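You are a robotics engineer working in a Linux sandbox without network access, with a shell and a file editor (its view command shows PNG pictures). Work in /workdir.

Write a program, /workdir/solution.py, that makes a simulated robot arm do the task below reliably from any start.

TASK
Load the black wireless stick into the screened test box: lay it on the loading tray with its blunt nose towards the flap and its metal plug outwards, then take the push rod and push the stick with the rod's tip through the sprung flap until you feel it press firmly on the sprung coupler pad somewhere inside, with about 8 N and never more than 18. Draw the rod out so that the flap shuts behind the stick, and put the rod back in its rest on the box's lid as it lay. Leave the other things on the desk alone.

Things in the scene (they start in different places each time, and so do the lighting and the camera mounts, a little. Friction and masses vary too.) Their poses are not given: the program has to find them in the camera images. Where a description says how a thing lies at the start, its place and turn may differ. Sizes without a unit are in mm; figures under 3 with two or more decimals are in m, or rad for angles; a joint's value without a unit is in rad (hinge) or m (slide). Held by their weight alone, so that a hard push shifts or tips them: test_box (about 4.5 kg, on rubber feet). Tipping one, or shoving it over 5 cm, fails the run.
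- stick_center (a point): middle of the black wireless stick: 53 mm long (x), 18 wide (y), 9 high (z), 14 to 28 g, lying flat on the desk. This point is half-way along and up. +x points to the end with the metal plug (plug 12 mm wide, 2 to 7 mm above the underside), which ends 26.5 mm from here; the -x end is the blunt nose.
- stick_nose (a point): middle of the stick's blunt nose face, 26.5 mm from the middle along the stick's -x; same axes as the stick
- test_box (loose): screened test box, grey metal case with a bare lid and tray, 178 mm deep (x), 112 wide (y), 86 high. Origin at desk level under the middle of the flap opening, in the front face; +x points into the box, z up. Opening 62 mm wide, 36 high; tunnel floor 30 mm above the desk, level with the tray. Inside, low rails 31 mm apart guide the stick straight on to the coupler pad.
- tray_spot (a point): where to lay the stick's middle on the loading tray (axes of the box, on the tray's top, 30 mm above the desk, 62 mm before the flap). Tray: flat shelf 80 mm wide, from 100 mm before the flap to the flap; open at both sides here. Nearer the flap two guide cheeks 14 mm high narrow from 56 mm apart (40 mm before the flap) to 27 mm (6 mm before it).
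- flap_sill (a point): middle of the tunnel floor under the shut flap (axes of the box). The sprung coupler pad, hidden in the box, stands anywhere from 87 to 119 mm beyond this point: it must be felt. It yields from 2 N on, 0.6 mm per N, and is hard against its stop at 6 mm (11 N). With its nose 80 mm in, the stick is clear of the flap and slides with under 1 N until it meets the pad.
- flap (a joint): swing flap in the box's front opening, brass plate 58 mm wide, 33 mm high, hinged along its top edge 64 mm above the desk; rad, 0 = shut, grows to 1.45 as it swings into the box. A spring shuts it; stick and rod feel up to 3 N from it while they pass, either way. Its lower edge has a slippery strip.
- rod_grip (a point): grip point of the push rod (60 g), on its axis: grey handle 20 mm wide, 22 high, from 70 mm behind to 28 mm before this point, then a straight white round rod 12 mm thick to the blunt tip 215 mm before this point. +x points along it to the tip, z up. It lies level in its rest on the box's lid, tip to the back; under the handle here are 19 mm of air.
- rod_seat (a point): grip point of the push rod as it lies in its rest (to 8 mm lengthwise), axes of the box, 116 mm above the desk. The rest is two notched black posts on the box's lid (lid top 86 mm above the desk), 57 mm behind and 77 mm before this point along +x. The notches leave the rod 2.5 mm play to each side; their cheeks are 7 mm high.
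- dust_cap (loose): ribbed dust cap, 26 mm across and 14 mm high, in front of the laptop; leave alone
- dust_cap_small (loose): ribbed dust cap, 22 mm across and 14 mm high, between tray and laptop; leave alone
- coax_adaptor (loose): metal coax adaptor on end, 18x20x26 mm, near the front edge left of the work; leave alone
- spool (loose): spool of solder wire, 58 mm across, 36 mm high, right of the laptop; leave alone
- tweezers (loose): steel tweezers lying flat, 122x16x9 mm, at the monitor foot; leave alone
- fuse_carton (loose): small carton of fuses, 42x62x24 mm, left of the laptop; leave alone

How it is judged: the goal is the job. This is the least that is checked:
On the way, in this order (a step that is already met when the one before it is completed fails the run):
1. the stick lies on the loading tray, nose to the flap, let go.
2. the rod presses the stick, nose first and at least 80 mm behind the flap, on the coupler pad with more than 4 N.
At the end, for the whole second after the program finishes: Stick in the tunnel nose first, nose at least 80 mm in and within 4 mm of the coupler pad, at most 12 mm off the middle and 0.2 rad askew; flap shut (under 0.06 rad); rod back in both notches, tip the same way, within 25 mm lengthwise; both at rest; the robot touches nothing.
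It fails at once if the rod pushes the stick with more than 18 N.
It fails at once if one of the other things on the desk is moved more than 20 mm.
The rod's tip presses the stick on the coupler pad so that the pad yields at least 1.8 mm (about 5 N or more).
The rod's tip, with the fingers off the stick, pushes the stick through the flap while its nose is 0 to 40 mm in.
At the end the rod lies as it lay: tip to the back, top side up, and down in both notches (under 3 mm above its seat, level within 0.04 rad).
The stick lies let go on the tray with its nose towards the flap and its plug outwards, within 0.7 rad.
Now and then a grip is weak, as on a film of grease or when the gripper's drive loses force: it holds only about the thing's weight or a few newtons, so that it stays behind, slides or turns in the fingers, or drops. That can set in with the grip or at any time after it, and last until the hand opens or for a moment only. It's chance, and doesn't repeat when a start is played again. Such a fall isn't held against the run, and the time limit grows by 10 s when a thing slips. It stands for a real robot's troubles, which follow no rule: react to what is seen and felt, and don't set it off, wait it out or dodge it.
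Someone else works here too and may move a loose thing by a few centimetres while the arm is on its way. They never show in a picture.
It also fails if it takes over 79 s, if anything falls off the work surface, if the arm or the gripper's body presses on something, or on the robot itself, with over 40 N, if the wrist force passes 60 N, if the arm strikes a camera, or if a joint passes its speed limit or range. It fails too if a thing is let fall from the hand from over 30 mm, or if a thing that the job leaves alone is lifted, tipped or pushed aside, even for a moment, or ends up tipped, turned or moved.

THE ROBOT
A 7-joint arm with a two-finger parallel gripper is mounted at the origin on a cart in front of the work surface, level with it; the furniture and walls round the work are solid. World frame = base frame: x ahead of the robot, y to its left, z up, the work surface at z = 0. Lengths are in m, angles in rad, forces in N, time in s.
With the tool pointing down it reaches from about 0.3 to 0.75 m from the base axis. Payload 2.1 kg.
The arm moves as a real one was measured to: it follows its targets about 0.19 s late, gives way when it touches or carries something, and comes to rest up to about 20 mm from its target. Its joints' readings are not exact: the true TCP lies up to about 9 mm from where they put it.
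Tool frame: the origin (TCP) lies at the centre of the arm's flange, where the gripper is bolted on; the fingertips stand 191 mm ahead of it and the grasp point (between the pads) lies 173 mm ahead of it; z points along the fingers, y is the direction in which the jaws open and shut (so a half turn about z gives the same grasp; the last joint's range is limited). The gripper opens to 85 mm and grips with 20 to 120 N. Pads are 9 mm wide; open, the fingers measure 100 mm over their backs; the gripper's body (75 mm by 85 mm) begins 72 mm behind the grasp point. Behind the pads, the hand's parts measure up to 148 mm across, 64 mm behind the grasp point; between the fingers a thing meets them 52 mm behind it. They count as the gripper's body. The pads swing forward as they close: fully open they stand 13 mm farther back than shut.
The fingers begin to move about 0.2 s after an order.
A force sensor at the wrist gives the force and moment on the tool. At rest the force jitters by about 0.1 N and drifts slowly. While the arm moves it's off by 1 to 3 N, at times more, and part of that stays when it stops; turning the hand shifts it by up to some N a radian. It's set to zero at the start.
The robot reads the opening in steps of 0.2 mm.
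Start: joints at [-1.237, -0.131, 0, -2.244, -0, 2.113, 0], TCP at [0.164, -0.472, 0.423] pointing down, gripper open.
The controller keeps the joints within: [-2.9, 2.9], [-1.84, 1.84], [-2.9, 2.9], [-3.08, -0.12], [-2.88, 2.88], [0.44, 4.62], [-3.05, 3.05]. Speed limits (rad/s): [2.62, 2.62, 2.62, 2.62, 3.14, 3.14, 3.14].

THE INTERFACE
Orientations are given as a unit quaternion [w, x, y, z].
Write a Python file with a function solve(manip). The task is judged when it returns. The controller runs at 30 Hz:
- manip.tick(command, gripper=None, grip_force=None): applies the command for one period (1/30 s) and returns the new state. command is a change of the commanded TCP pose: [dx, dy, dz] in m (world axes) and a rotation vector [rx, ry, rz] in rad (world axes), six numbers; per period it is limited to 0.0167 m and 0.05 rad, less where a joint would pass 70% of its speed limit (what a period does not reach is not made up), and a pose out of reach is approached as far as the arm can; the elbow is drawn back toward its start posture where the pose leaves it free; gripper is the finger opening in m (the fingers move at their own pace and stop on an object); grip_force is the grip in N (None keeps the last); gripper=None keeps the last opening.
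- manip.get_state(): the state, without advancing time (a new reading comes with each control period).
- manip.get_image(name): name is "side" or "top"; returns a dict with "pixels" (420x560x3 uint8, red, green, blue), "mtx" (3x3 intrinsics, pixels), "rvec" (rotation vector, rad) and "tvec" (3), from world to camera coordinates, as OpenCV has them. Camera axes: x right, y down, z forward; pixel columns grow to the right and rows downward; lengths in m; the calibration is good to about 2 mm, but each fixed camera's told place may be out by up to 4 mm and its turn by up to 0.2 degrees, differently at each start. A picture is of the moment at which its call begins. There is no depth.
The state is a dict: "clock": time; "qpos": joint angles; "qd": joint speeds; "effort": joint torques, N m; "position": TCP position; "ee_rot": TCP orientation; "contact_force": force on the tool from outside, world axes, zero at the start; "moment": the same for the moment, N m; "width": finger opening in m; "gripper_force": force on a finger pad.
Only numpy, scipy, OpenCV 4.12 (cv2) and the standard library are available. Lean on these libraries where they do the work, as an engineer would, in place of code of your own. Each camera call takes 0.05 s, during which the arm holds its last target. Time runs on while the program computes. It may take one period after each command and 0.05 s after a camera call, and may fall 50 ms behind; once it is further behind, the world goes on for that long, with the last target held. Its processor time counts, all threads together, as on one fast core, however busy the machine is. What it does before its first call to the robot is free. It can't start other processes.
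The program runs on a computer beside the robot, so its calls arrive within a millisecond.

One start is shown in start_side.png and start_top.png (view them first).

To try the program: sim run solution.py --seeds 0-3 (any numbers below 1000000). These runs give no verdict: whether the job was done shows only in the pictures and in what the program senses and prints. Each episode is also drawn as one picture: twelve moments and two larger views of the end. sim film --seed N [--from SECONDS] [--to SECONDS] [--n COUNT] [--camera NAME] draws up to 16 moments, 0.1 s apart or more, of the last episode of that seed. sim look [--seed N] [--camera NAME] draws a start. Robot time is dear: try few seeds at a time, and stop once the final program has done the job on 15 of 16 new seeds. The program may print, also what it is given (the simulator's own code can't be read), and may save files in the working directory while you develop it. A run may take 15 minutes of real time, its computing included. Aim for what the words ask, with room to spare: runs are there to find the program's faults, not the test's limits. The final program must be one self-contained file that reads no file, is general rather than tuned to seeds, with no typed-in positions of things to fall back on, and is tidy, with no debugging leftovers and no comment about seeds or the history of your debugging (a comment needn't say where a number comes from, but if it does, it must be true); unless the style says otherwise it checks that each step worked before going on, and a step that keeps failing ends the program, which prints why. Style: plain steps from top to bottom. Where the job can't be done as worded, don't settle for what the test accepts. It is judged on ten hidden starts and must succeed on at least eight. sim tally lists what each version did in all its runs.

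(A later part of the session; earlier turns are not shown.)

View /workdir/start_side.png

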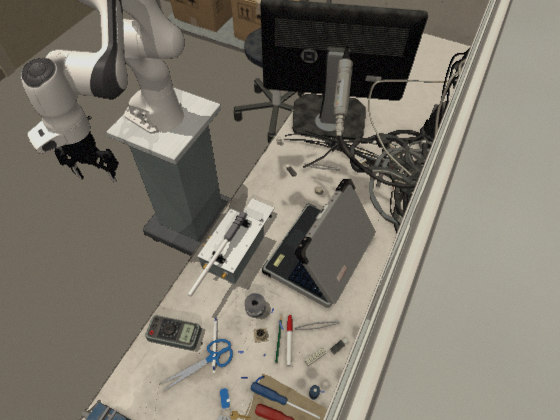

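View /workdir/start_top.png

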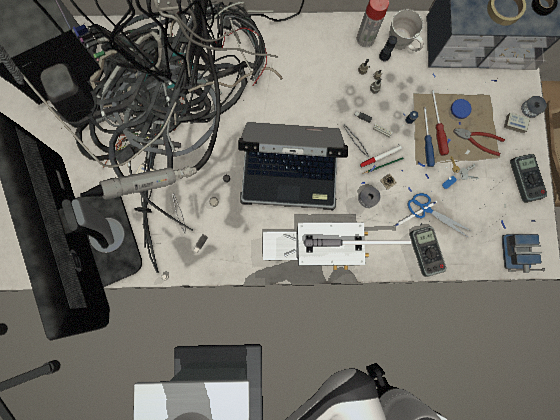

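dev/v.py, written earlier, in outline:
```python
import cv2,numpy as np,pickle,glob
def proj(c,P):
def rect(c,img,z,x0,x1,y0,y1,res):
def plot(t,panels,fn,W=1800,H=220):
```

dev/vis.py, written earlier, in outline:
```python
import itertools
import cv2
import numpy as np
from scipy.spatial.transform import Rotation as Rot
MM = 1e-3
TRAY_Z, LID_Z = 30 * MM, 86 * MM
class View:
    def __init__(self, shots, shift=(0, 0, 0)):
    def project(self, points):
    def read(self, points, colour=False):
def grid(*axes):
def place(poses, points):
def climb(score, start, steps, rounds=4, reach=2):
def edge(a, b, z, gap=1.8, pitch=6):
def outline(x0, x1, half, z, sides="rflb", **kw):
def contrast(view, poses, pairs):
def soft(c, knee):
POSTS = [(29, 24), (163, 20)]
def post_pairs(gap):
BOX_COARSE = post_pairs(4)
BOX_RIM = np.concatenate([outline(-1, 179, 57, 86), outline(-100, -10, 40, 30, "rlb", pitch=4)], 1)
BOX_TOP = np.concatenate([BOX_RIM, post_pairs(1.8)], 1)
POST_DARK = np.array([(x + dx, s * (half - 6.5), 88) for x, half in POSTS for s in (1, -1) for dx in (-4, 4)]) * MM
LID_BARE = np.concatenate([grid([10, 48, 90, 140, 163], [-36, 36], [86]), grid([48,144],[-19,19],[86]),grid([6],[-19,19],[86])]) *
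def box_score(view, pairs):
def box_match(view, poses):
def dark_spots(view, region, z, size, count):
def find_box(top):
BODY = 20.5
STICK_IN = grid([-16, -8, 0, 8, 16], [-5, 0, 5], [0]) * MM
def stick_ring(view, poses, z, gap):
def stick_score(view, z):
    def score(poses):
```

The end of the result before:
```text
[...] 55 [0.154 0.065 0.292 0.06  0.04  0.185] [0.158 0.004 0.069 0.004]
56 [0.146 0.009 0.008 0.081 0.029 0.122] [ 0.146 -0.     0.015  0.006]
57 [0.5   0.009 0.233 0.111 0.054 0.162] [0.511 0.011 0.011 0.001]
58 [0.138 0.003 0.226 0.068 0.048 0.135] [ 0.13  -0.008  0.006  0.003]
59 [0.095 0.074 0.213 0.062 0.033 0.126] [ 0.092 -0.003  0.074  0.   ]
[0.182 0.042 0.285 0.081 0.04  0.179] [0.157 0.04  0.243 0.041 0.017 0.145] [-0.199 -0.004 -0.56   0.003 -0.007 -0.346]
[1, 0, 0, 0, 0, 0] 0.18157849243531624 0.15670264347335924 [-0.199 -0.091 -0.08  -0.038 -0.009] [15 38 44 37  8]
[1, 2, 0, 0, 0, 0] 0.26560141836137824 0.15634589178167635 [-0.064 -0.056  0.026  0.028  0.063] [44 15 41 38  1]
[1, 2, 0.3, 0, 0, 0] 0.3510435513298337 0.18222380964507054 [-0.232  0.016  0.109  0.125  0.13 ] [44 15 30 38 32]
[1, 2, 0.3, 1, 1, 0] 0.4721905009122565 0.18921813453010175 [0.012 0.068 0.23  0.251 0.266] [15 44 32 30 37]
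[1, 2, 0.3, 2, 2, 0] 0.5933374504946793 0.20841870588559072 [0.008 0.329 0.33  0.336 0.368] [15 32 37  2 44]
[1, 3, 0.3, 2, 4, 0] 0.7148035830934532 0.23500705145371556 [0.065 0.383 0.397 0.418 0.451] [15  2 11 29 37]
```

```bash
cd /workdir; python3 - <<'E'
import sys;sys.path.insert(0,'dev')
from v import *
from scipy.spatial.transform import Rotation as Rot
np.set_printoptions(precision=3,suppress=True)
L,I=pickle.load(open('dev/exp1.pkl','rb'))
print(np.abs([l['qd'] for l in L]).max(0),[L[i]['clock'] for i in np.abs([l['qd'] for l in L]).argmax(0)])
o=[]
for k,n in((1,'side'),(2,'side'),(3,'side'),(5,'top')):
    i=I[k];s=i['s'];R=Rot.from_quat(s['ee_rot'],scalar_first=True)
    c=i[n];C=-cv2.Rodrigues(c['rvec'])[0].T@c['tvec']
    a,b=np.meshgrid(np.arange(-.06,.06,.00025),np.arange(.10,.21,.00025))
    uv=proj(c,s['position']+R.apply(np.c_[0*a.ravel(),a.ravel(),b.ravel()])).reshape(a.shape+(2,)).astype(np.float32)
    m=cv2.remap(np.ascontiguousarray(c['pixels'][...,::-1]),uv[...,0],uv[...,1],cv2.INTER_NEAREST);m=(255*(m/255)**.6).astype(np.uint8)
    cv2.line(m,(240,0),(240,440),(0,0,255));cv2.line(m,(0,364),(480,364),(0,0,255));o.append(m[:440,:480])
b=np.hstack([cv2.resize(I[0]['top']['pixels'][100:340,0:360,::-1],(960,640),interpolation=cv2.INTER_CUBIC),cv2.resize(I[0]['side']['pixels'][0:320,120:480,::-1],(720,640),interpolation=cv2.INTER_CUBIC),np.zeros((640,240,3),np.uint8)])
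cv2.imwrite('dev/m.png',np.vstack([np.hstack(o),b]))
E
```

View /workdir/dev/m.png

```text
[0.383 0.413 0.375 0.443 1.039 0.497 2.114] [16.2, 30.6333, 1.1333, 30.6333, 18.7667, 16.7333, 16.2667]
```

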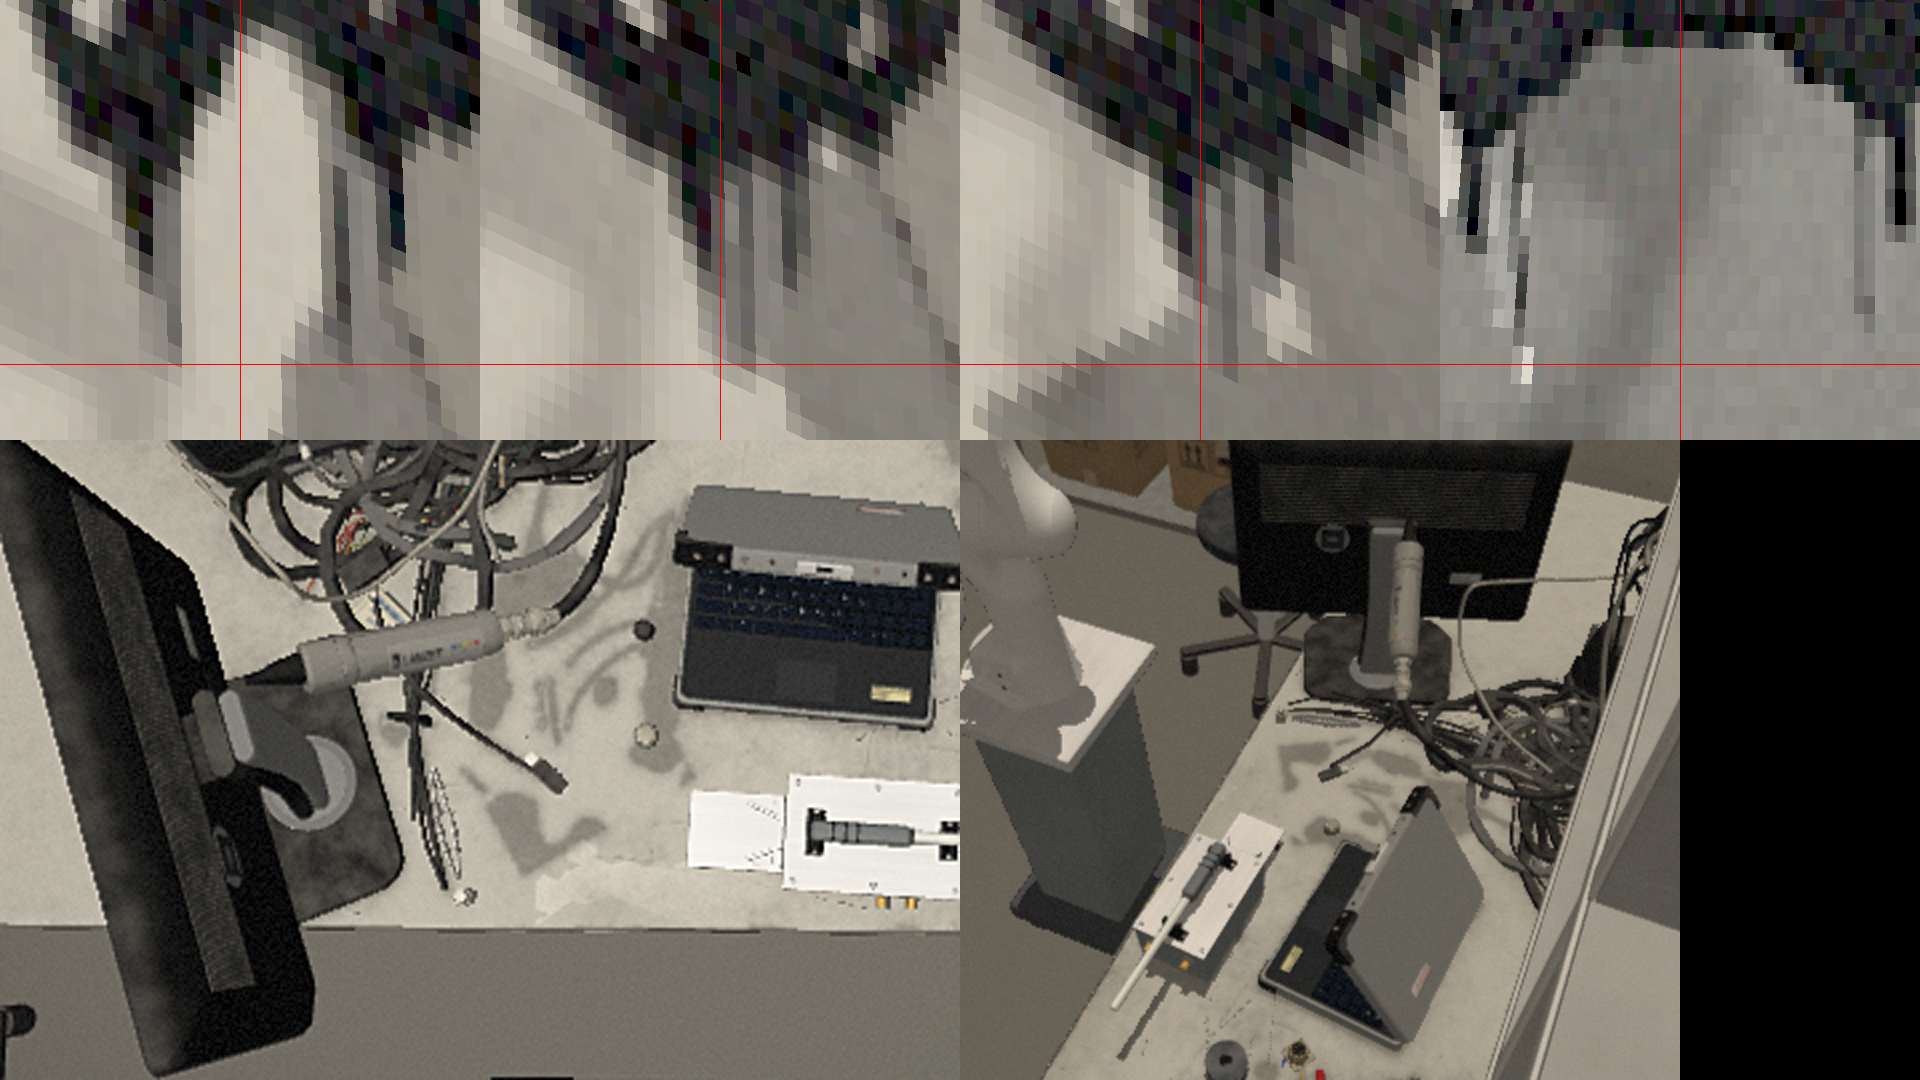

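```bash
cd /workdir; python3 - <<'E'
import sys;sys.path.insert(0,'dev')
from v import *
np.set_printoptions(precision=3,suppress=True)
L,I=pickle.load(open('dev/exp1.pkl','rb'));i=I[0]
P=[i[n]['mtx']@np.c_[cv2.Rodrigues(i[n]['rvec'])[0],i[n]['tvec']] for n in('top','side')]
def tri(a,b):
    a=np.array([a[0]/2.667,(a[1]-440)/2.667+100]);b=np.array([(b[0]-960)/2+120,(b[1]-440)/2])
    X=cv2.triangulatePoints(P[0],P[1],a,b).ravel();X=X[:3]/X[3];return X,proj(i['top'],X)-a,proj(i['side'],X)-b
for n,a,b in [('probe near',(555,618),(1403,700)),('probe body',(500,632),(1405,655)),('probe far',(302,666),(1410,545)),('tip',(228,684),(1411,520)),('monitor corner',(310,1030),(1243,605)),('laptop top l',(677,548),(1420,790)),('cable end',(540,765),(1335,772)),('cable root',(415,688),(1395,712)),('stand top',(235,725),(1385,528))]:print(n,*tri(a,b))
E
```

```text
probe near [ 0.692 -0.049  0.267] [-0.095 -0.176] [-0.198  0.047]
probe body [ 0.674 -0.007  0.306] [-0.6   -1.152] [-1.241  0.292]
probe far [0.628 0.135 0.377] [0.012 0.023] [ 0.022 -0.006]
tip [0.612 0.192 0.376] [0.371 0.721] [ 0.684 -0.184]
monitor corner [0.322 0.196 0.123] [-0.208 -0.34 ] [-0.341  0.06 ]
laptop top l [ 0.764 -0.156  0.227] [0.758 1.368] [ 1.668 -0.415]
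cable end [ 0.586 -0.002  0.01 ] [0.583 0.985] [ 1.142 -0.244]
cable root [0.653 0.116 0.071] [1.739 3.046] [ 3.367 -0.882]
stand top [0.579 0.191 0.356] [1.194 2.211] [ 2.125 -0.574]
```

```bash
cd /workdir; cat > dev/p4.py <<'E'
import sys,time,pickle;sys.path.insert(0,'dev')
from vis import *
D=pickle.load(open('dev/looks.pkl','rb'));res=pickle.load(open('dev/res.pkl','rb'));o=[]
def crop(v,pose,xs,ys,z):
    P=place(pose,grid(xs,ys,[z]))[0].reshape(len(xs),len(ys),3)
    return (np.exp(v.read(P,True))-15).clip(0,255).astype(np.uint8).transpose(1,0,2)[::-1,:,::-1]
for s in range(60):
    b,b2,p=res[s];top=View([D[s]['top']]);side=View([D[s]['side']],np.r_[b[:2]-b2[:2],0])
    o.append(np.vstack([crop(v,b,np.arange(0,.33,.0007),np.arange(-.02,.02,.0007),.116) for v in(top,side)]))
cv2.imwrite('dev/m.png',np.vstack([np.hstack(o[i:i+4]) for i in range(0,60,4)]))
E
python3 dev/p4.py
```

View /workdir/dev/m.png

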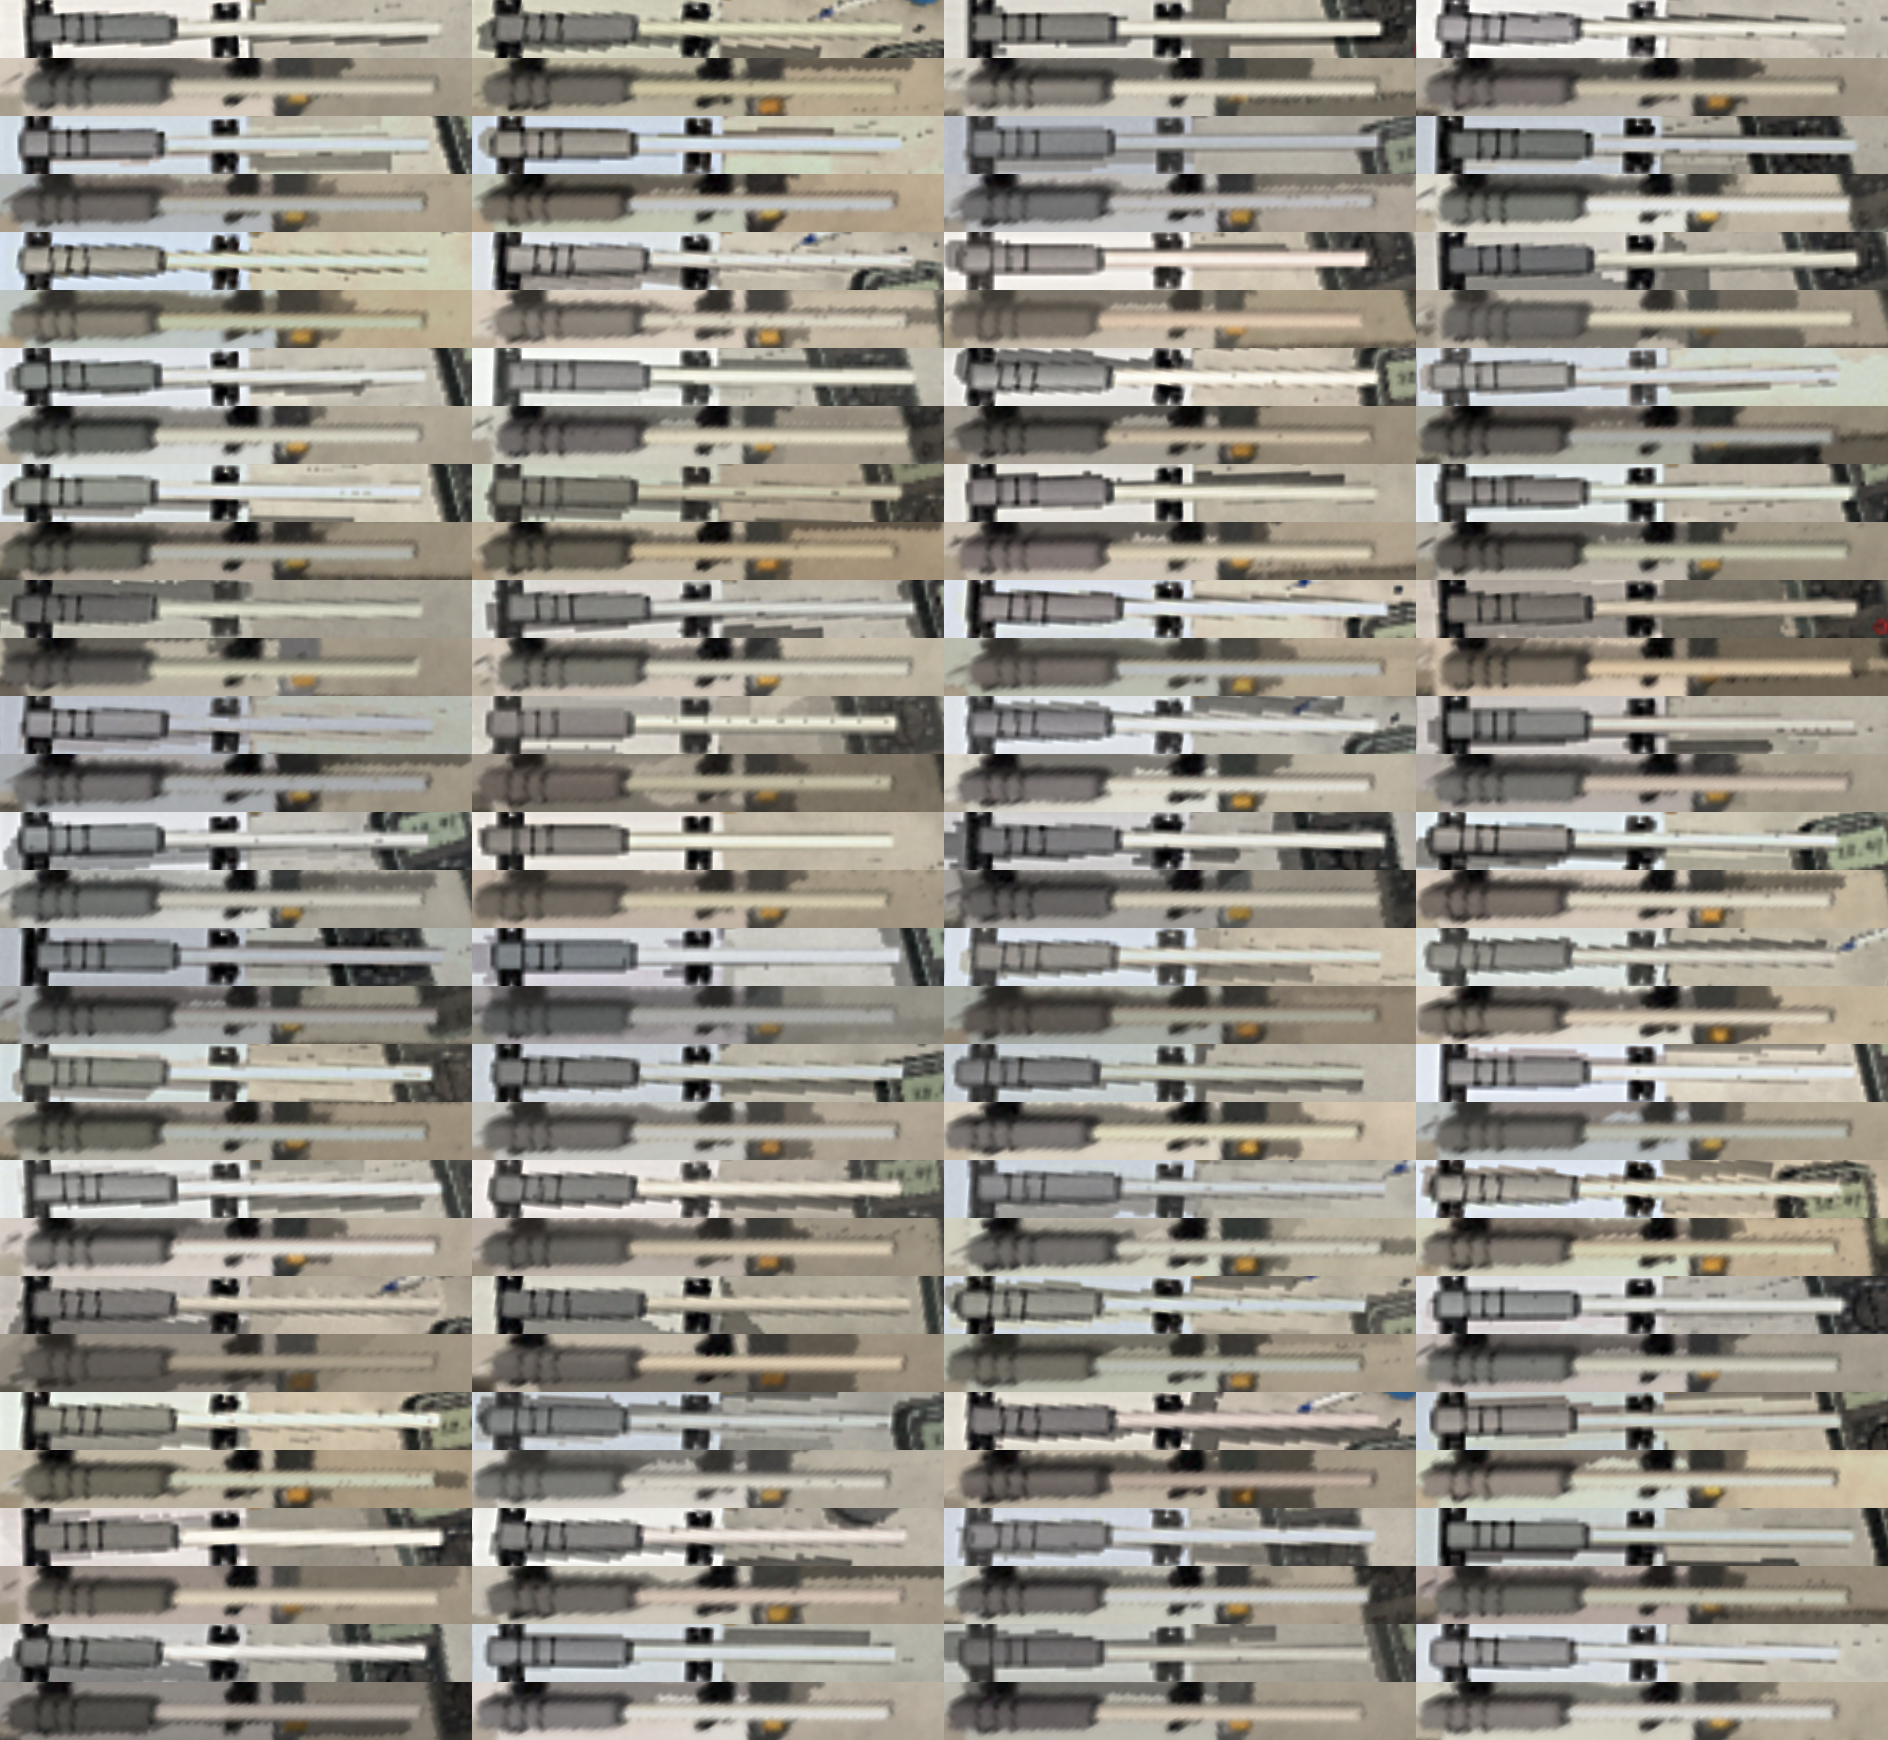

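```bash
cd /workdir; cat > dev/arm.py <<'E'

DT = 1 / 30
FINGERTIP = 191 * MM

class Trouble(Exception):
    """A step did not work."""

def turn_of(pose):
    return Rot.from_euler("ZY", pose[3:5])

def heading(pose):
    return turn_of(pose).apply([1, 0, 0])

def wrap(angle):
    return (angle + np.pi) % (2 * np.pi) - np.pi

def gap(a, b):
    """From flange pose b to a, as translation and rotation vector."""
    return np.r_[a[0] - b[0], (a[1] * b[1].inv()).as_rotvec()]

def ease(u):
    u = np.clip(u, 0, 1)
    return u - np.sin(2 * np.pi * u) / (2 * np.pi) * 0.5 + (u * u * (3 - 2 * u) - u) * 0.5

class Arm:
    def __init__(self, manip):
        self.manip = manip
        self.state = manip.get_state()
        self.bias = np.zeros(3)
        self.sent = self.flange()
        self.integral = np.zeros(6)
        self.forces = deque(maxlen=60)
        self.target = np.zeros(5)
        self.steer()

    def flange(self):
        return self.state["position"], Rot.from_quat(self.state["ee_rot"], scalar_first=True)

    def steer(self, point=(0, 0, FINGERTIP), lean=0.0):
        self.point, self.mount = np.array(point, float), Rot.from_euler("XY", [np.pi, lean])
        self.halt()

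    def pose(self):
        position, turn = self.flange()
        yaw, pitch, _ = (turn * self.mount).as_euler("ZYX")
        return np.r_[position + turn.apply(self.point) + self.bias, self.target[3] + wrap(yaw - self.target[3]), pitch]

    def halt(self):
        self.target = self.pose()
        self.trail = deque([self.flange()] * 5, maxlen=5)
        self.before = self.flange()

    def tick(self, step=np.zeros(6), **grip):
        self.before = self.flange()
        self.state = self.manip.tick(step, **grip)
        self.forces.append(np.r_[self.state["contact_force"], self.state["moment"]])

    def follow(self, pose):
        self.target = np.array(pose, float)
        turn = turn_of(pose) * self.mount.inv()
        trail, now = self.trail, self.flange()
        trail.append((pose[:3] - self.bias - turn.apply(self.point), turn))
        error = gap(trail[-4], now)
        speed_error = (gap(trail[-4], trail[-5]) - gap(now, self.before)) / DT
        cap = np.repeat([3 * MM, 0.015], 3)
        self.integral += 9 * np.clip(error, -cap, cap) * DT
        lead = 0.09 * gap(trail[-1], trail[-2]) / DT + 1.3 * error + 0.1 * speed_error + self.integral
        step = gap((trail[-1][0] + lead[:3], Rot.from_rotvec(lead[3:]) * turn), self.sent)
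        for part, most in ((step[:3], 0.016), (step[3:], 0.049)):
            part *= most / max(most, np.linalg.norm(part))
        self.sent = (self.sent[0] + step[:3], Rot.from_rotvec(step[3:]) * self.sent[1])
        self.tick(step)

    def move(self, *poses, speed=0.25):
        legs, last, start = [], self.target, 0.0
        for pose in poses:
            leg = pose - last
            far = np.linalg.norm(leg[:3])
            time = 0.3 + max(far / speed, np.sqrt(far / 0.35) - 0.1, np.linalg.norm(leg[3:]) / 0.95)
            legs.append((leg, start, time))
            last, end, start = pose, start + time, start + 0.75 * time
        origin = self.target
        for t in np.arange(DT, end + DT, DT):
            self.follow(origin + sum(leg * ease((t - t0) / time) for leg, t0, time in legs))

    def settle(self, within=1 * MM, patience=1.2):
        calm = 0
        for _ in range(int(patience / DT)):
            self.follow(self.target)
            error = (self.pose() - self.target) * [1, 1, 1, 0.15, 0.15]
            calm = calm + 1 if np.abs(error).max() < within else 0
            if calm >= 3:
                break

    def wait(self, seconds, **grip):
        for _ in range(max(1, round(seconds / DT))):
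            self.tick(**grip)

    def load(self, n=1):
        return np.median(list(self.forces)[-n:], axis=0)

    def creep(self, shift, speed, felt):
        origin, n = self.target, max(1, int(np.linalg.norm(shift) / speed / DT))
        for i in range(1, n + 4):
            self.follow(origin + np.r_[shift, 0, 0] * min(1, i / n))
            if felt():
                self.halt()
                return True
        return False
E
cat > dev/rec.py <<'E'

class _Rec:
    def __init__(s, m): s.m=m; s.L=[]; s.I=[]; s.st=None
    def get_state(s): s.st=s.m.get_state(); return s.st
    def tick(s,c,**k):
        s.st=s.m.tick(c,**k); a=_A[0] if _A else None
        s.L.append(dict(s.st,cmd=np.array(c),target=a.target.copy(),point=a.point.copy(),mount=a.mount.as_quat(),bias=a.bias.copy(),integ=a.integral.copy())); return s.st
    def get_image(s,n):
        i=s.m.get_image(n); s.I.append(dict(i,name=n,s=s.L[-1] if s.L else s.st)); return i
_A=[]
_init=Arm.__init__
def _i(self,m): _A[:]=[self]; _init(self,m)
Arm.__init__=_i
_solve=solve
_print=print
_R=[]
def print(*a): _print('%.1f'%_R[0].st['clock'],*a)
def solve(manip):
    import pickle,time
    np.set_printoptions(precision=4,suppress=True,linewidth=200)
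    r=_Rec(manip);_R[:]=[r]
    try: _solve(r)
    finally:
        f='/workdir/dev/logs/%d.pkl'%(time.time()*1000%1e9);_print(f)
        pickle.dump((r.L,r.I),open(f,'wb'))
E
mkdir -p dev/logs; cat > dev/main1.py <<'E'
from collections import deque
def solve(manip):
    arm=Arm(manip)
    top=View([manip.get_image('top')]);manip.get_image('side');box=find_box(top)[0]
    spot=place(box,[-72*MM,0,30*MM])[0,0];side=View([manip.get_image('side')])
    yaw=np.arctan2(*(side.eye-spot)[1::-1])
    arm.wait(0,gripper=.034)
    arm.move(np.r_[spot[:2],.19,yaw,0],np.r_[spot+[0,0,.018],yaw,0]);arm.settle(2*MM)
    f=arm.load(6);print(arm.creep([0,0,-.035],.02,lambda:arm.load()[2]-f[2]>3),arm.pose())
    arm.move(arm.target+[0,0,.002,0,0]);arm.settle()
    manip.get_image('side');manip.get_image('top')
    arm.move(np.r_[spot[:2],.10,yaw,0],np.r_[.5,0,.08,-2.5,0]);arm.settle()
    arm.move(arm.target+[0.003,0,0,0,0]);arm.settle(.0003)
    arm.creep([0,-.1,0],.04,lambda:0);arm.settle()
E
cat dev/vis.py dev/arm.py dev/main1.py dev/rec.py > dev/run.py; sim run dev/run.py --seeds 1-2
cat > dev/show.py <<'E'
import sys,os;sys.path.insert(0,'dev')
from v import *
from scipy.spatial.transform import Rotation as Rot
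fs=sorted(glob.glob('dev/logs/*.pkl'),key=os.path.getmtime);a=sys.argv[1]
L,I=pickle.load(open(fs[int(a)] if a[0]=='-' else f'dev/logs/{a}.pkl','rb'))
if len(sys.argv)>2:L=[l for l in L if float(sys.argv[2])<l['clock']<float(sys.argv[3])]
g=lambda k:np.array([l[k] for l in L]);t=g('clock');r=Rot.from_quat(g('ee_rot'),scalar_first=True)
p=g('position')+r.apply(g('point'))+g('bias');T=g('target');d=np.maximum(np.arange(len(t))-2,0)
re=((r*Rot.from_quat(g('mount')))*Rot.from_euler('ZY',T[d,3:5]).inv()).as_rotvec()
plot(t,[('p',p),('err mm',np.clip((p-T[d,:3])*1e3,-8,8)),('rot err',np.clip(re*1e3,-30,30)),('integ',g('integ')*[1e3,1e3,1e3,200,200,200]),('F',g('contact_force')),('M',g('moment')),('w,gf',np.c_[g('width')*1e3,g('gripper_force')])],'dev/m.png')
E
python3 dev/show.py -1
```

View /workdir/dev/m.png

```text
seed 1: ran (14.82 s)
  peaks (forces smoothed over 0.04 s; joint_speed as a share of its limit): {'wrist_N': 9.78, 'joint_speed': 0.61}
  printed:
    4.4 True [ 0.5068 -0.2436  0.0341 -1.0018  0.0033]
    /workdir/dev/logs/218568606.pkl
seed 2: ran (15.52 s)
  peaks (forces smoothed over 0.04 s; joint_speed as a share of its limit): {'wrist_N': 9.73, 'joint_speed': 0.64}; upsets: ['stick was moved 19 mm at 7.3 s']
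  printed:
    4.3 True [ 0.487  -0.2686  0.034  -0.9613  0.007 ]
    /workdir/dev/logs/218572300.pkl
seed 1 drawn, picture: /workdir/pics/film_5_1.png
seed 2 drawn, picture: /workdir/pics/film_5_2.png
2 run
```

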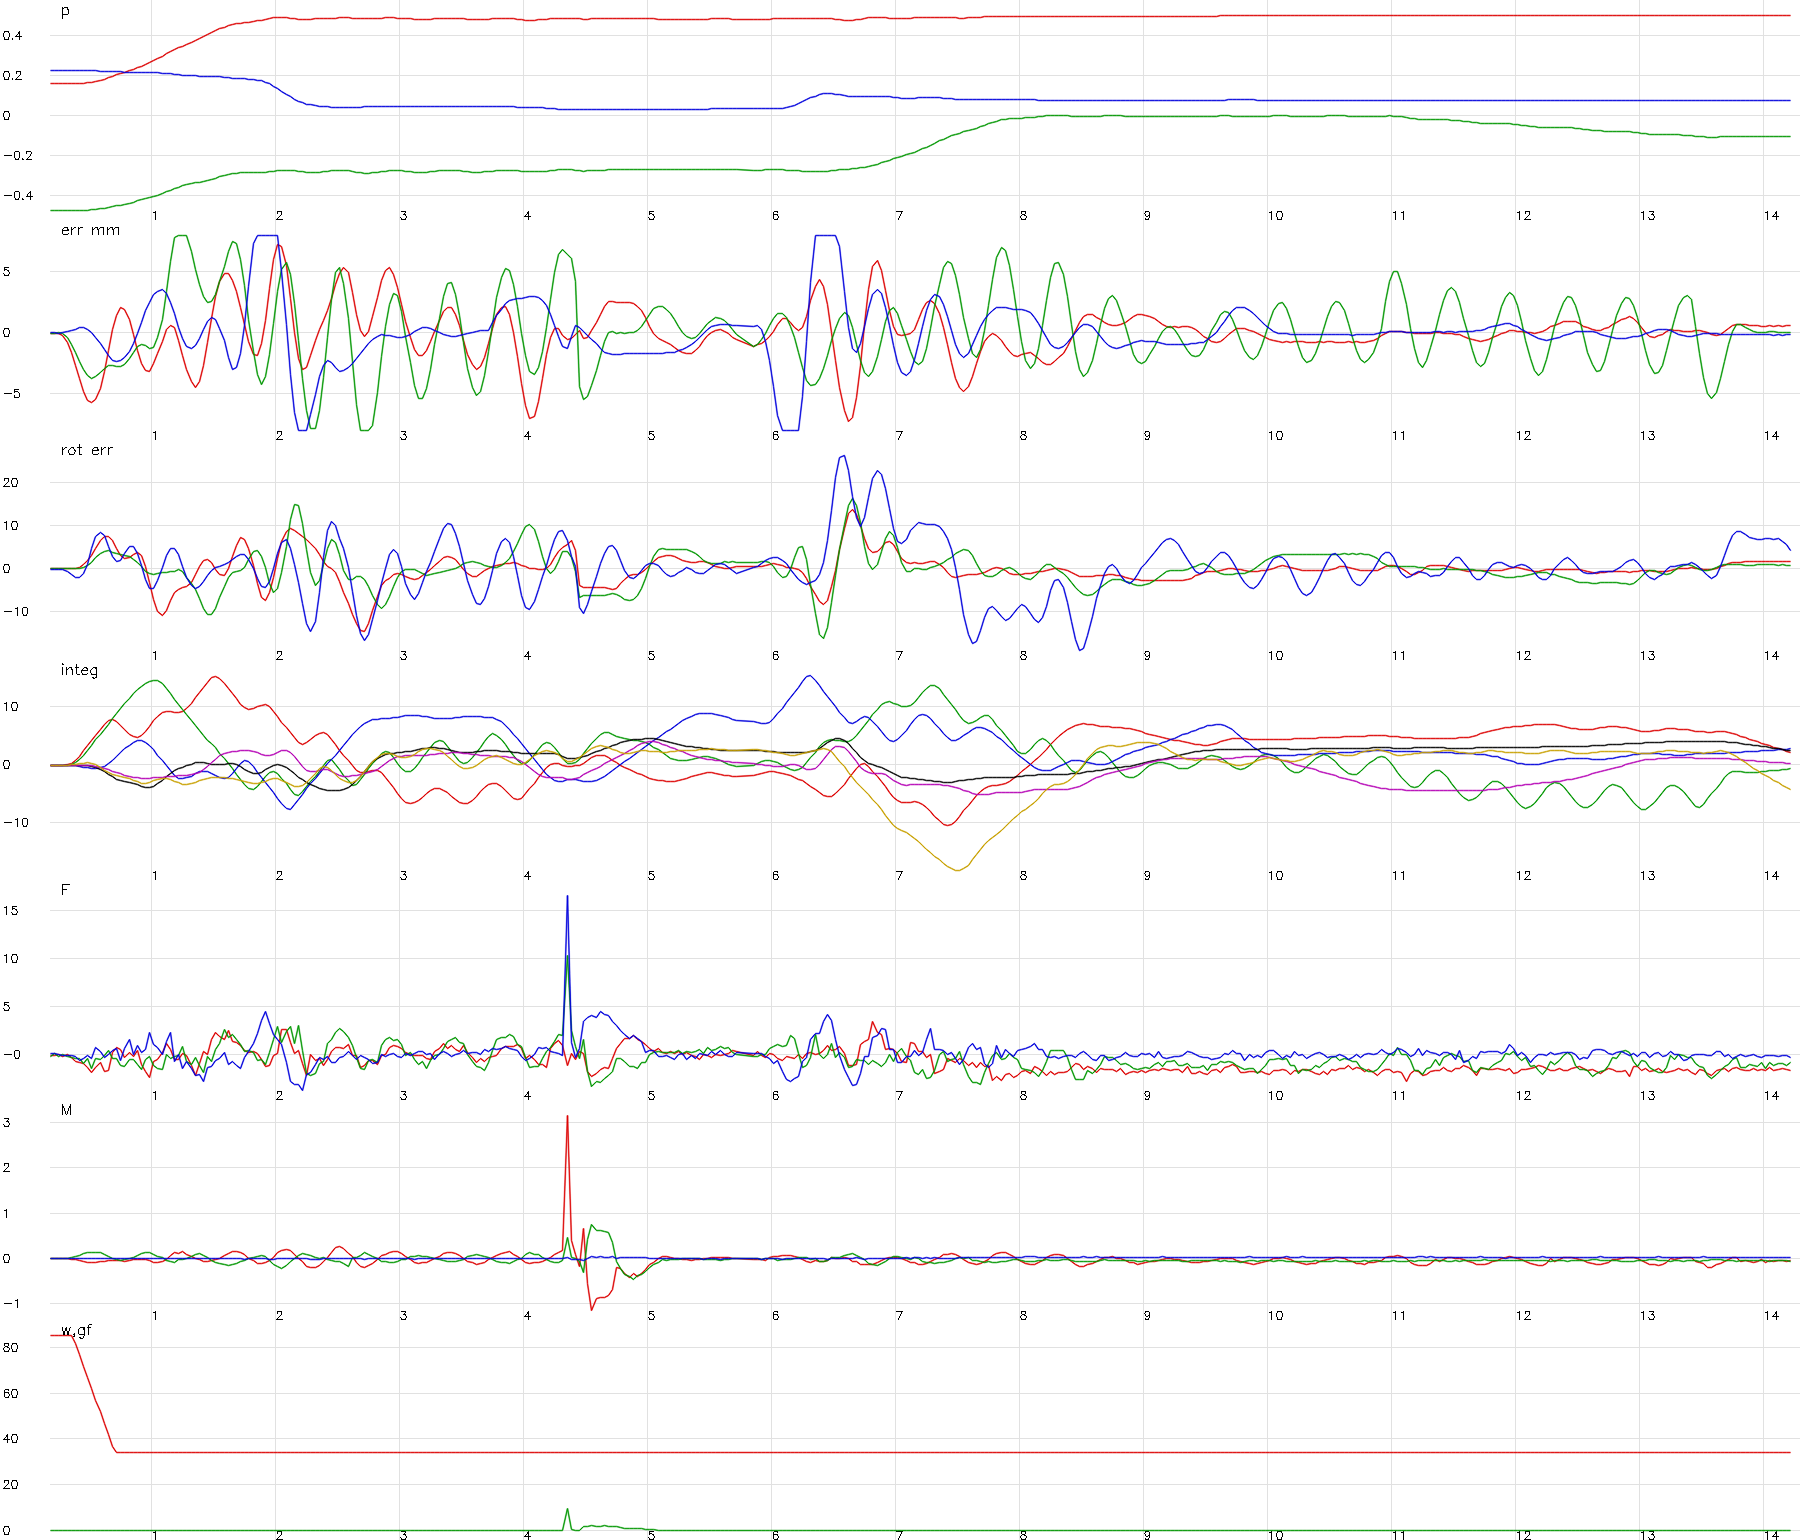

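```bash
cd /workdir; cat > dev/ident.py <<'E'
import sys,os;sys.path.insert(0,'dev')
from v import *
from scipy.spatial.transform import Rotation as Rot
from scipy.optimize import least_squares
np.set_printoptions(precision=4,suppress=True,linewidth=200)
q0=np.array([-1.237,-0.131,0,-2.244,0,2.113,0])
def targets(L,k):
    q=q0.copy();T=fk(q)[0];p=T[:3,3].copy();R=Rot.from_matrix(T[:3,:3]);out=[]
    for l in L:
        p=p+l['cmd'][:3];R=Rot.from_rotvec(l['cmd'][3:])*R
        for it in range(2):
            T,J=fk(q);e=np.r_[p-T[:3,3],(R*Rot.from_matrix(T[:3,:3]).inv()).as_rotvec()];Ji=np.linalg.pinv(J)
            q=q+Ji@e+(it==0)*k*(np.eye(7)-Ji@J)@(q0-q)
        out.append(q)
    return np.array(out)
Ls=[pickle.load(open(f,'rb'))[0] for f in sorted(glob.glob('dev/logs/*.pkl'))[:2]]
L=pickle.load(open('dev/exp1.pkl','rb'))[0];s0=pickle.load(open('dev/exp1.pkl','rb'))[1][0]['s'];p=s0['position'];R=Rot.from_quat(s0['ee_rot'],scalar_first=True)
for l in L:
    r=Rot.from_quat(l['cr']);l['cmd']=np.r_[l['cp']-p,(r*R.inv()).as_rotvec()];p,R=l['cp'],r
Ls.append(L)
for k in (.005,.01,.015,.02,.03,.05):
    print(k,[(targets(L,k)[:-6]-[l['qpos'] for l in L[6:]])[:,[0,2]].std(0) for L in Ls])
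k=float(sys.argv[1])
for L in Ls:
    t=np.array([l['clock'] for l in L]);q=np.array([l['qpos'] for l in L]);qd=np.array([l['qd'] for l in L]);U=targets(L,k)
    F=np.array([np.abs(l['moment']).max()>.7 or l['contact_force'][2]>4 for l in L]);qdd=np.gradient(qd,t,axis=0)
    for j in range(7):
        o=[]
        for d in np.arange(0,.14,.01):
            e=np.interp(t-d,t,U[:,j])-q[:,j];m=(abs(qd[:,j])>.015)&~F
            A=np.c_[qdd[:,j],qd[:,j],np.sign(qd[:,j]),t*0+1][m];x=np.linalg.lstsq(A,e[m],rcond=None)[0];o.append(((A@x-e[m]).std(),d,*x))
        print(j+1,np.array(min(o)),np.array(o[7]))
E
python3 dev/ident.py .015
```

```text
0.005 [array([0.1199, 0.1184]), array([0.117 , 0.1154]), array([0.1165, 0.1167])]
0.01 [array([0.12  , 0.1183]), array([0.114 , 0.1124]), array([0.1291, 0.1295])]
0.015 [array([0.1243, 0.1225]), array([0.1157, 0.114 ]), array([0.1397, 0.1399])]
0.02 [array([0.1282, 0.1264]), array([0.1178, 0.116 ]), array([0.1463, 0.1464])]
0.03 [array([0.1335, 0.1316]), array([0.121 , 0.1191]), array([0.1538, 0.1537])]
0.05 [array([0.1387, 0.1367]), array([0.1245, 0.1225]), array([0.1606, 0.1604])]
1 [ 0.0913  0.14    0.0144  0.3346  0.0741 -0.2979] [ 0.0919  0.07    0.022   0.3877  0.0725 -0.2974]
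2 [ 0.0097  0.09    0.0133  0.1195  0.0208 -0.0061] [ 0.0099  0.07    0.0164  0.1316  0.0213 -0.0058]
3 [ 0.1121  0.      0.0123 -0.1314 -0.0211  0.2137] [ 0.1132  0.07    0.0077 -0.1776 -0.0224  0.2095]
4 [0.0123 0.1    0.0034 0.1623 0.0157 0.0056] [0.0126 0.07   0.0081 0.1829 0.0163 0.0056]
5 [ 0.0252  0.14   -0.0038  0.0398  0.0039 -0.0469] [ 0.0257  0.07    0.0011  0.1301  0.0042 -0.048 ]
6 [ 0.0093  0.11    0.0007  0.0755  0.0221 -0.0116] [ 0.0096  0.07    0.0053  0.1087  0.0222 -0.0112]
7 [0.0167 0.05   0.0064 0.152  0.0063 0.0338] [0.0168 0.07   0.004  0.1327 0.0068 0.0334]
1 [ 0.0914  0.14    0.0134  0.3104  0.0643 -0.2882] [ 0.0918  0.07    0.0204  0.3633  0.0631 -0.2879]
2 [ 0.0095  0.08    0.014   0.1211  0.0218 -0.0065] [ 0.0096  0.07    0.0156  0.1267  0.0221 -0.0064]
3 [ 0.1057  0.      0.0084 -0.1232 -0.0158  0.2121] [ 0.1069  0.07    0.0038 -0.1622 -0.0174  0.2076]
4 [0.0123 0.12   0.0018 0.1394 0.015  0.0055] [0.0129 0.07   0.0088 0.1778 0.0157 0.0056]
5 [ 0.0237  0.14   -0.0032  0.0676 -0.0007 -0.0464] [ 0.024   0.07    0.0015  0.1548 -0.0001 -0.0475]
6 [ 0.0093  0.06    0.0069  0.1159  0.0231 -0.0123] [ 0.0094  0.07    0.0056  0.1099  0.023  -0.0124]
7 [0.0161 0.08   0.0021 0.1209 0.0073 0.0337] [0.0161 0.07   0.0032 0.1307 0.0072 0.0338]
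1 [ 0.0937  0.      0.0595  0.2648  0.0851 -0.3512] [ 0.0947  0.07    0.0513  0.2205  0.0829 -0.3509]
2 [ 0.0094  0.      0.0222  0.196   0.0173 -0.0015] [ 0.0097  0.07    0.0101  0.1415  0.0165 -0.0023]
3 [ 0.1097  0.     -0.0092 -0.5716  0.0407  0.3281] [ 0.1107  0.07   -0.016  -0.6428  0.0396  0.3265]
4 [ 0.0125  0.12   -0.0003  0.1466  0.0107  0.0047] [0.0126 0.07   0.0067 0.189  0.0119 0.0049]
5 [ 0.0501  0.      0.0166  0.137   0.0251 -0.0719] [ 0.0509  0.07    0.0086  0.0783  0.0227 -0.0695]
6 [ 0.0114  0.06    0.0038  0.1376  0.0264 -0.0212] [ 0.0114  0.07    0.0025  0.1282  0.0264 -0.0212]
7 [ 0.0309  0.14    0.001   0.0664 -0.0033  0.04  ] [ 0.0312  0.07    0.0069  0.1338 -0.0016  0.041 ]
```

```bash
cd /workdir; cat > dev/t2.py <<'E'
import numpy as np, itertools
from scipy.optimize import differential_evolution
def ease(u):
    u=np.clip(u,0,1);return u**3*(10-15*u+6*u*u)*.5+.5*u*u*(3-2*u)
def cases(pl):
    C=[(a,b,d,f*m,A,T,s) for a,b,d,f in pl for m in(.7,1.25) for A,T in[(0,.3),(5,.35),(60,.7),(300,1.3),(-1,2.)] for s in(-1,1)]
    return np.array(C).T
def run(X,C,N=5,full=False):
    P,D,I,sat,c,eps,tau,kv,ka=[x[:,None] for x in X]
    a,b,d,f,A,T,s=C;n=100;sub=4;h=1/30/sub
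    t=np.arange(-N-2,n+1)/30
    r=np.where(A<0,40*np.clip(t[:,None],0,T),A*ease(t[:,None]/T))
    x=np.zeros((len(P),len(a)));v=x*0;xp=x*0;integ=x*0+s*f*.3;U=np.zeros((n+6,)+x.shape);E=[];di=np.round(d/h).astype(int);idx=np.arange(len(a))
    for k in range(n):
        j=k+N+2;e=r[j-N]-x;rv=(r[j]-r[j-1])*30;ra=(r[j]-2*r[j-1]+r[j-2])*900
        integ=integ+I*np.clip(e,-sat,sat)/30
        U[k+6]=r[j]+kv*rv+ka*ra+P*e+D*((r[j-N]-r[j-N-1])-(x-xp))*30+integ+c*np.clip((e+tau*rv)/eps,-1,1);xp=x
        for q in range(sub):
            u=U[(k*sub+q-di)//sub+6,:,idx].T
            m=1+b*h/a;vn=(v+(u-x)/a*h)/m;df=f/a*h/m
            v=np.where(abs(vn)<df,0,vn-np.sign(vn)*df);x=x+v*h
        E.append(x-r[j-N+1])
    E=np.abs(np.array(E)).clip(0,1e3);tt=np.arange(n)[:,None,None]/30
    late=(tt>T+.45);w=np.where(late,1,np.where(A<0,.7,.12))
    cost=np.sqrt(((w*E)**2).mean(0)).mean(1)+.1*(E*late).max(0).max(1)
    if full:return E.max(0).max(1),(E*late).max(0).max(1),(E*(tt>T+.9)).max(0).max(1),(E*(A<0)*(tt>.6)*(tt<2)).max(0).max(1)
    return cost
G={'j13':[(.012,.11,.075,3),(.016,.11,.083,1),(.01,.1,.1,6),(.012,.13,.06,10)],'j24':[(.015,.125,.075,21),(.008,.18,.075,16),(.014,.11,.092,18)],'j567':[(.006,.11,.075,23),(.003,.13,.075,28),(.003,.1,.1,20),(.004,.12,.075,14)]}
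for g,pl in G.items():
    C=cases(pl)
    r=differential_evolution(lambda X:run(X,C),[(0,1.5),(0,.15),(0,10),(1,15),(0,25),(.5,10),(0,.4),(-.03,.1),(0,.015)],vectorized=True,updating='deferred',maxiter=40,popsize=10,seed=1,polish=False)
    print(g,r.x.round(3),r.fun,np.round(run(r.x[:,None],C,full=True),1).ravel())
E
time python3 dev/t2.py
```

```text
j13 [4.220e-01 1.390e-01 8.816e+00 8.140e+00 3.440e+00 2.899e+00 9.000e-02
 7.800e-02 8.000e-03] 0.36077698636049016 [5.7 1.2 1.1 2.5]
j24 [9.8500e-01 1.3900e-01 9.9860e+00 7.6580e+00 1.3986e+01 2.5180e+00
 2.0200e-01 8.7000e-02 4.0000e-03] 0.535108006956066 [10.8  1.3  1.1  3.8]
j567 [6.720e-01 9.200e-02 9.992e+00 9.776e+00 9.570e+00 8.715e+00 2.790e-01
 7.700e-02 2.000e-03] 0.9108295954957011 [14.9  5.   0.9  6. ]

real	0m7.522s
user	0m7.424s
sys	0m0.688s
```

```bash
cd /workdir; python3 - <<'E'
import sys,glob,pickle;sys.path.insert(0,'dev')
from vis import *
o=[]
for f in sorted(glob.glob('dev/logs/*.pkl'))[:2]:
    L,I=pickle.load(open(f,'rb'));top=View([I[0]]);b=find_box(top)[0];b2,_=climb(box_score(View([I[1]]),BOX_RIM),b,[3*MM,3*MM,0],5,5);print(b2-b)
    v=View([I[3]],np.r_[b[:2]-b2[:2],0]);s=I[3]['s'];R=Rot.from_quat(s['ee_rot'],scalar_first=True)
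    tip=s['position']+R.apply([0,0,.191]);tip[2]-=.0341-.0312;print(tip)
    g=grid([0],np.arange(-.09,.09,.0002),np.arange(-.15,.03,.0002))
    m=np.exp(v.read((tip+R.apply(g)).reshape(900,900,3),True))-15;m=np.ascontiguousarray((255*(m.clip(0,255)/255)**.6).astype(np.uint8).transpose(1,0,2)[...,::-1])
    for k in range(0,900,50):
        cv2.line(m,(k,0),(k,900),(0,0,255) if k==450 else (0,120,0));cv2.line(m,(0,k),(900,k),(0,0,255) if k==750 else (0,120,0))
    o.append(m)
cv2.imwrite('dev/m.png',np.hstack(o))
E
```

View /workdir/dev/m.png

```text
[ 0.006   -0.00825  0.     ]
[ 0.50739438 -0.24361785  0.03364315]
[0.0013125 0.0009375 0.       ]
[ 0.48638383 -0.26871218  0.03368329]
```

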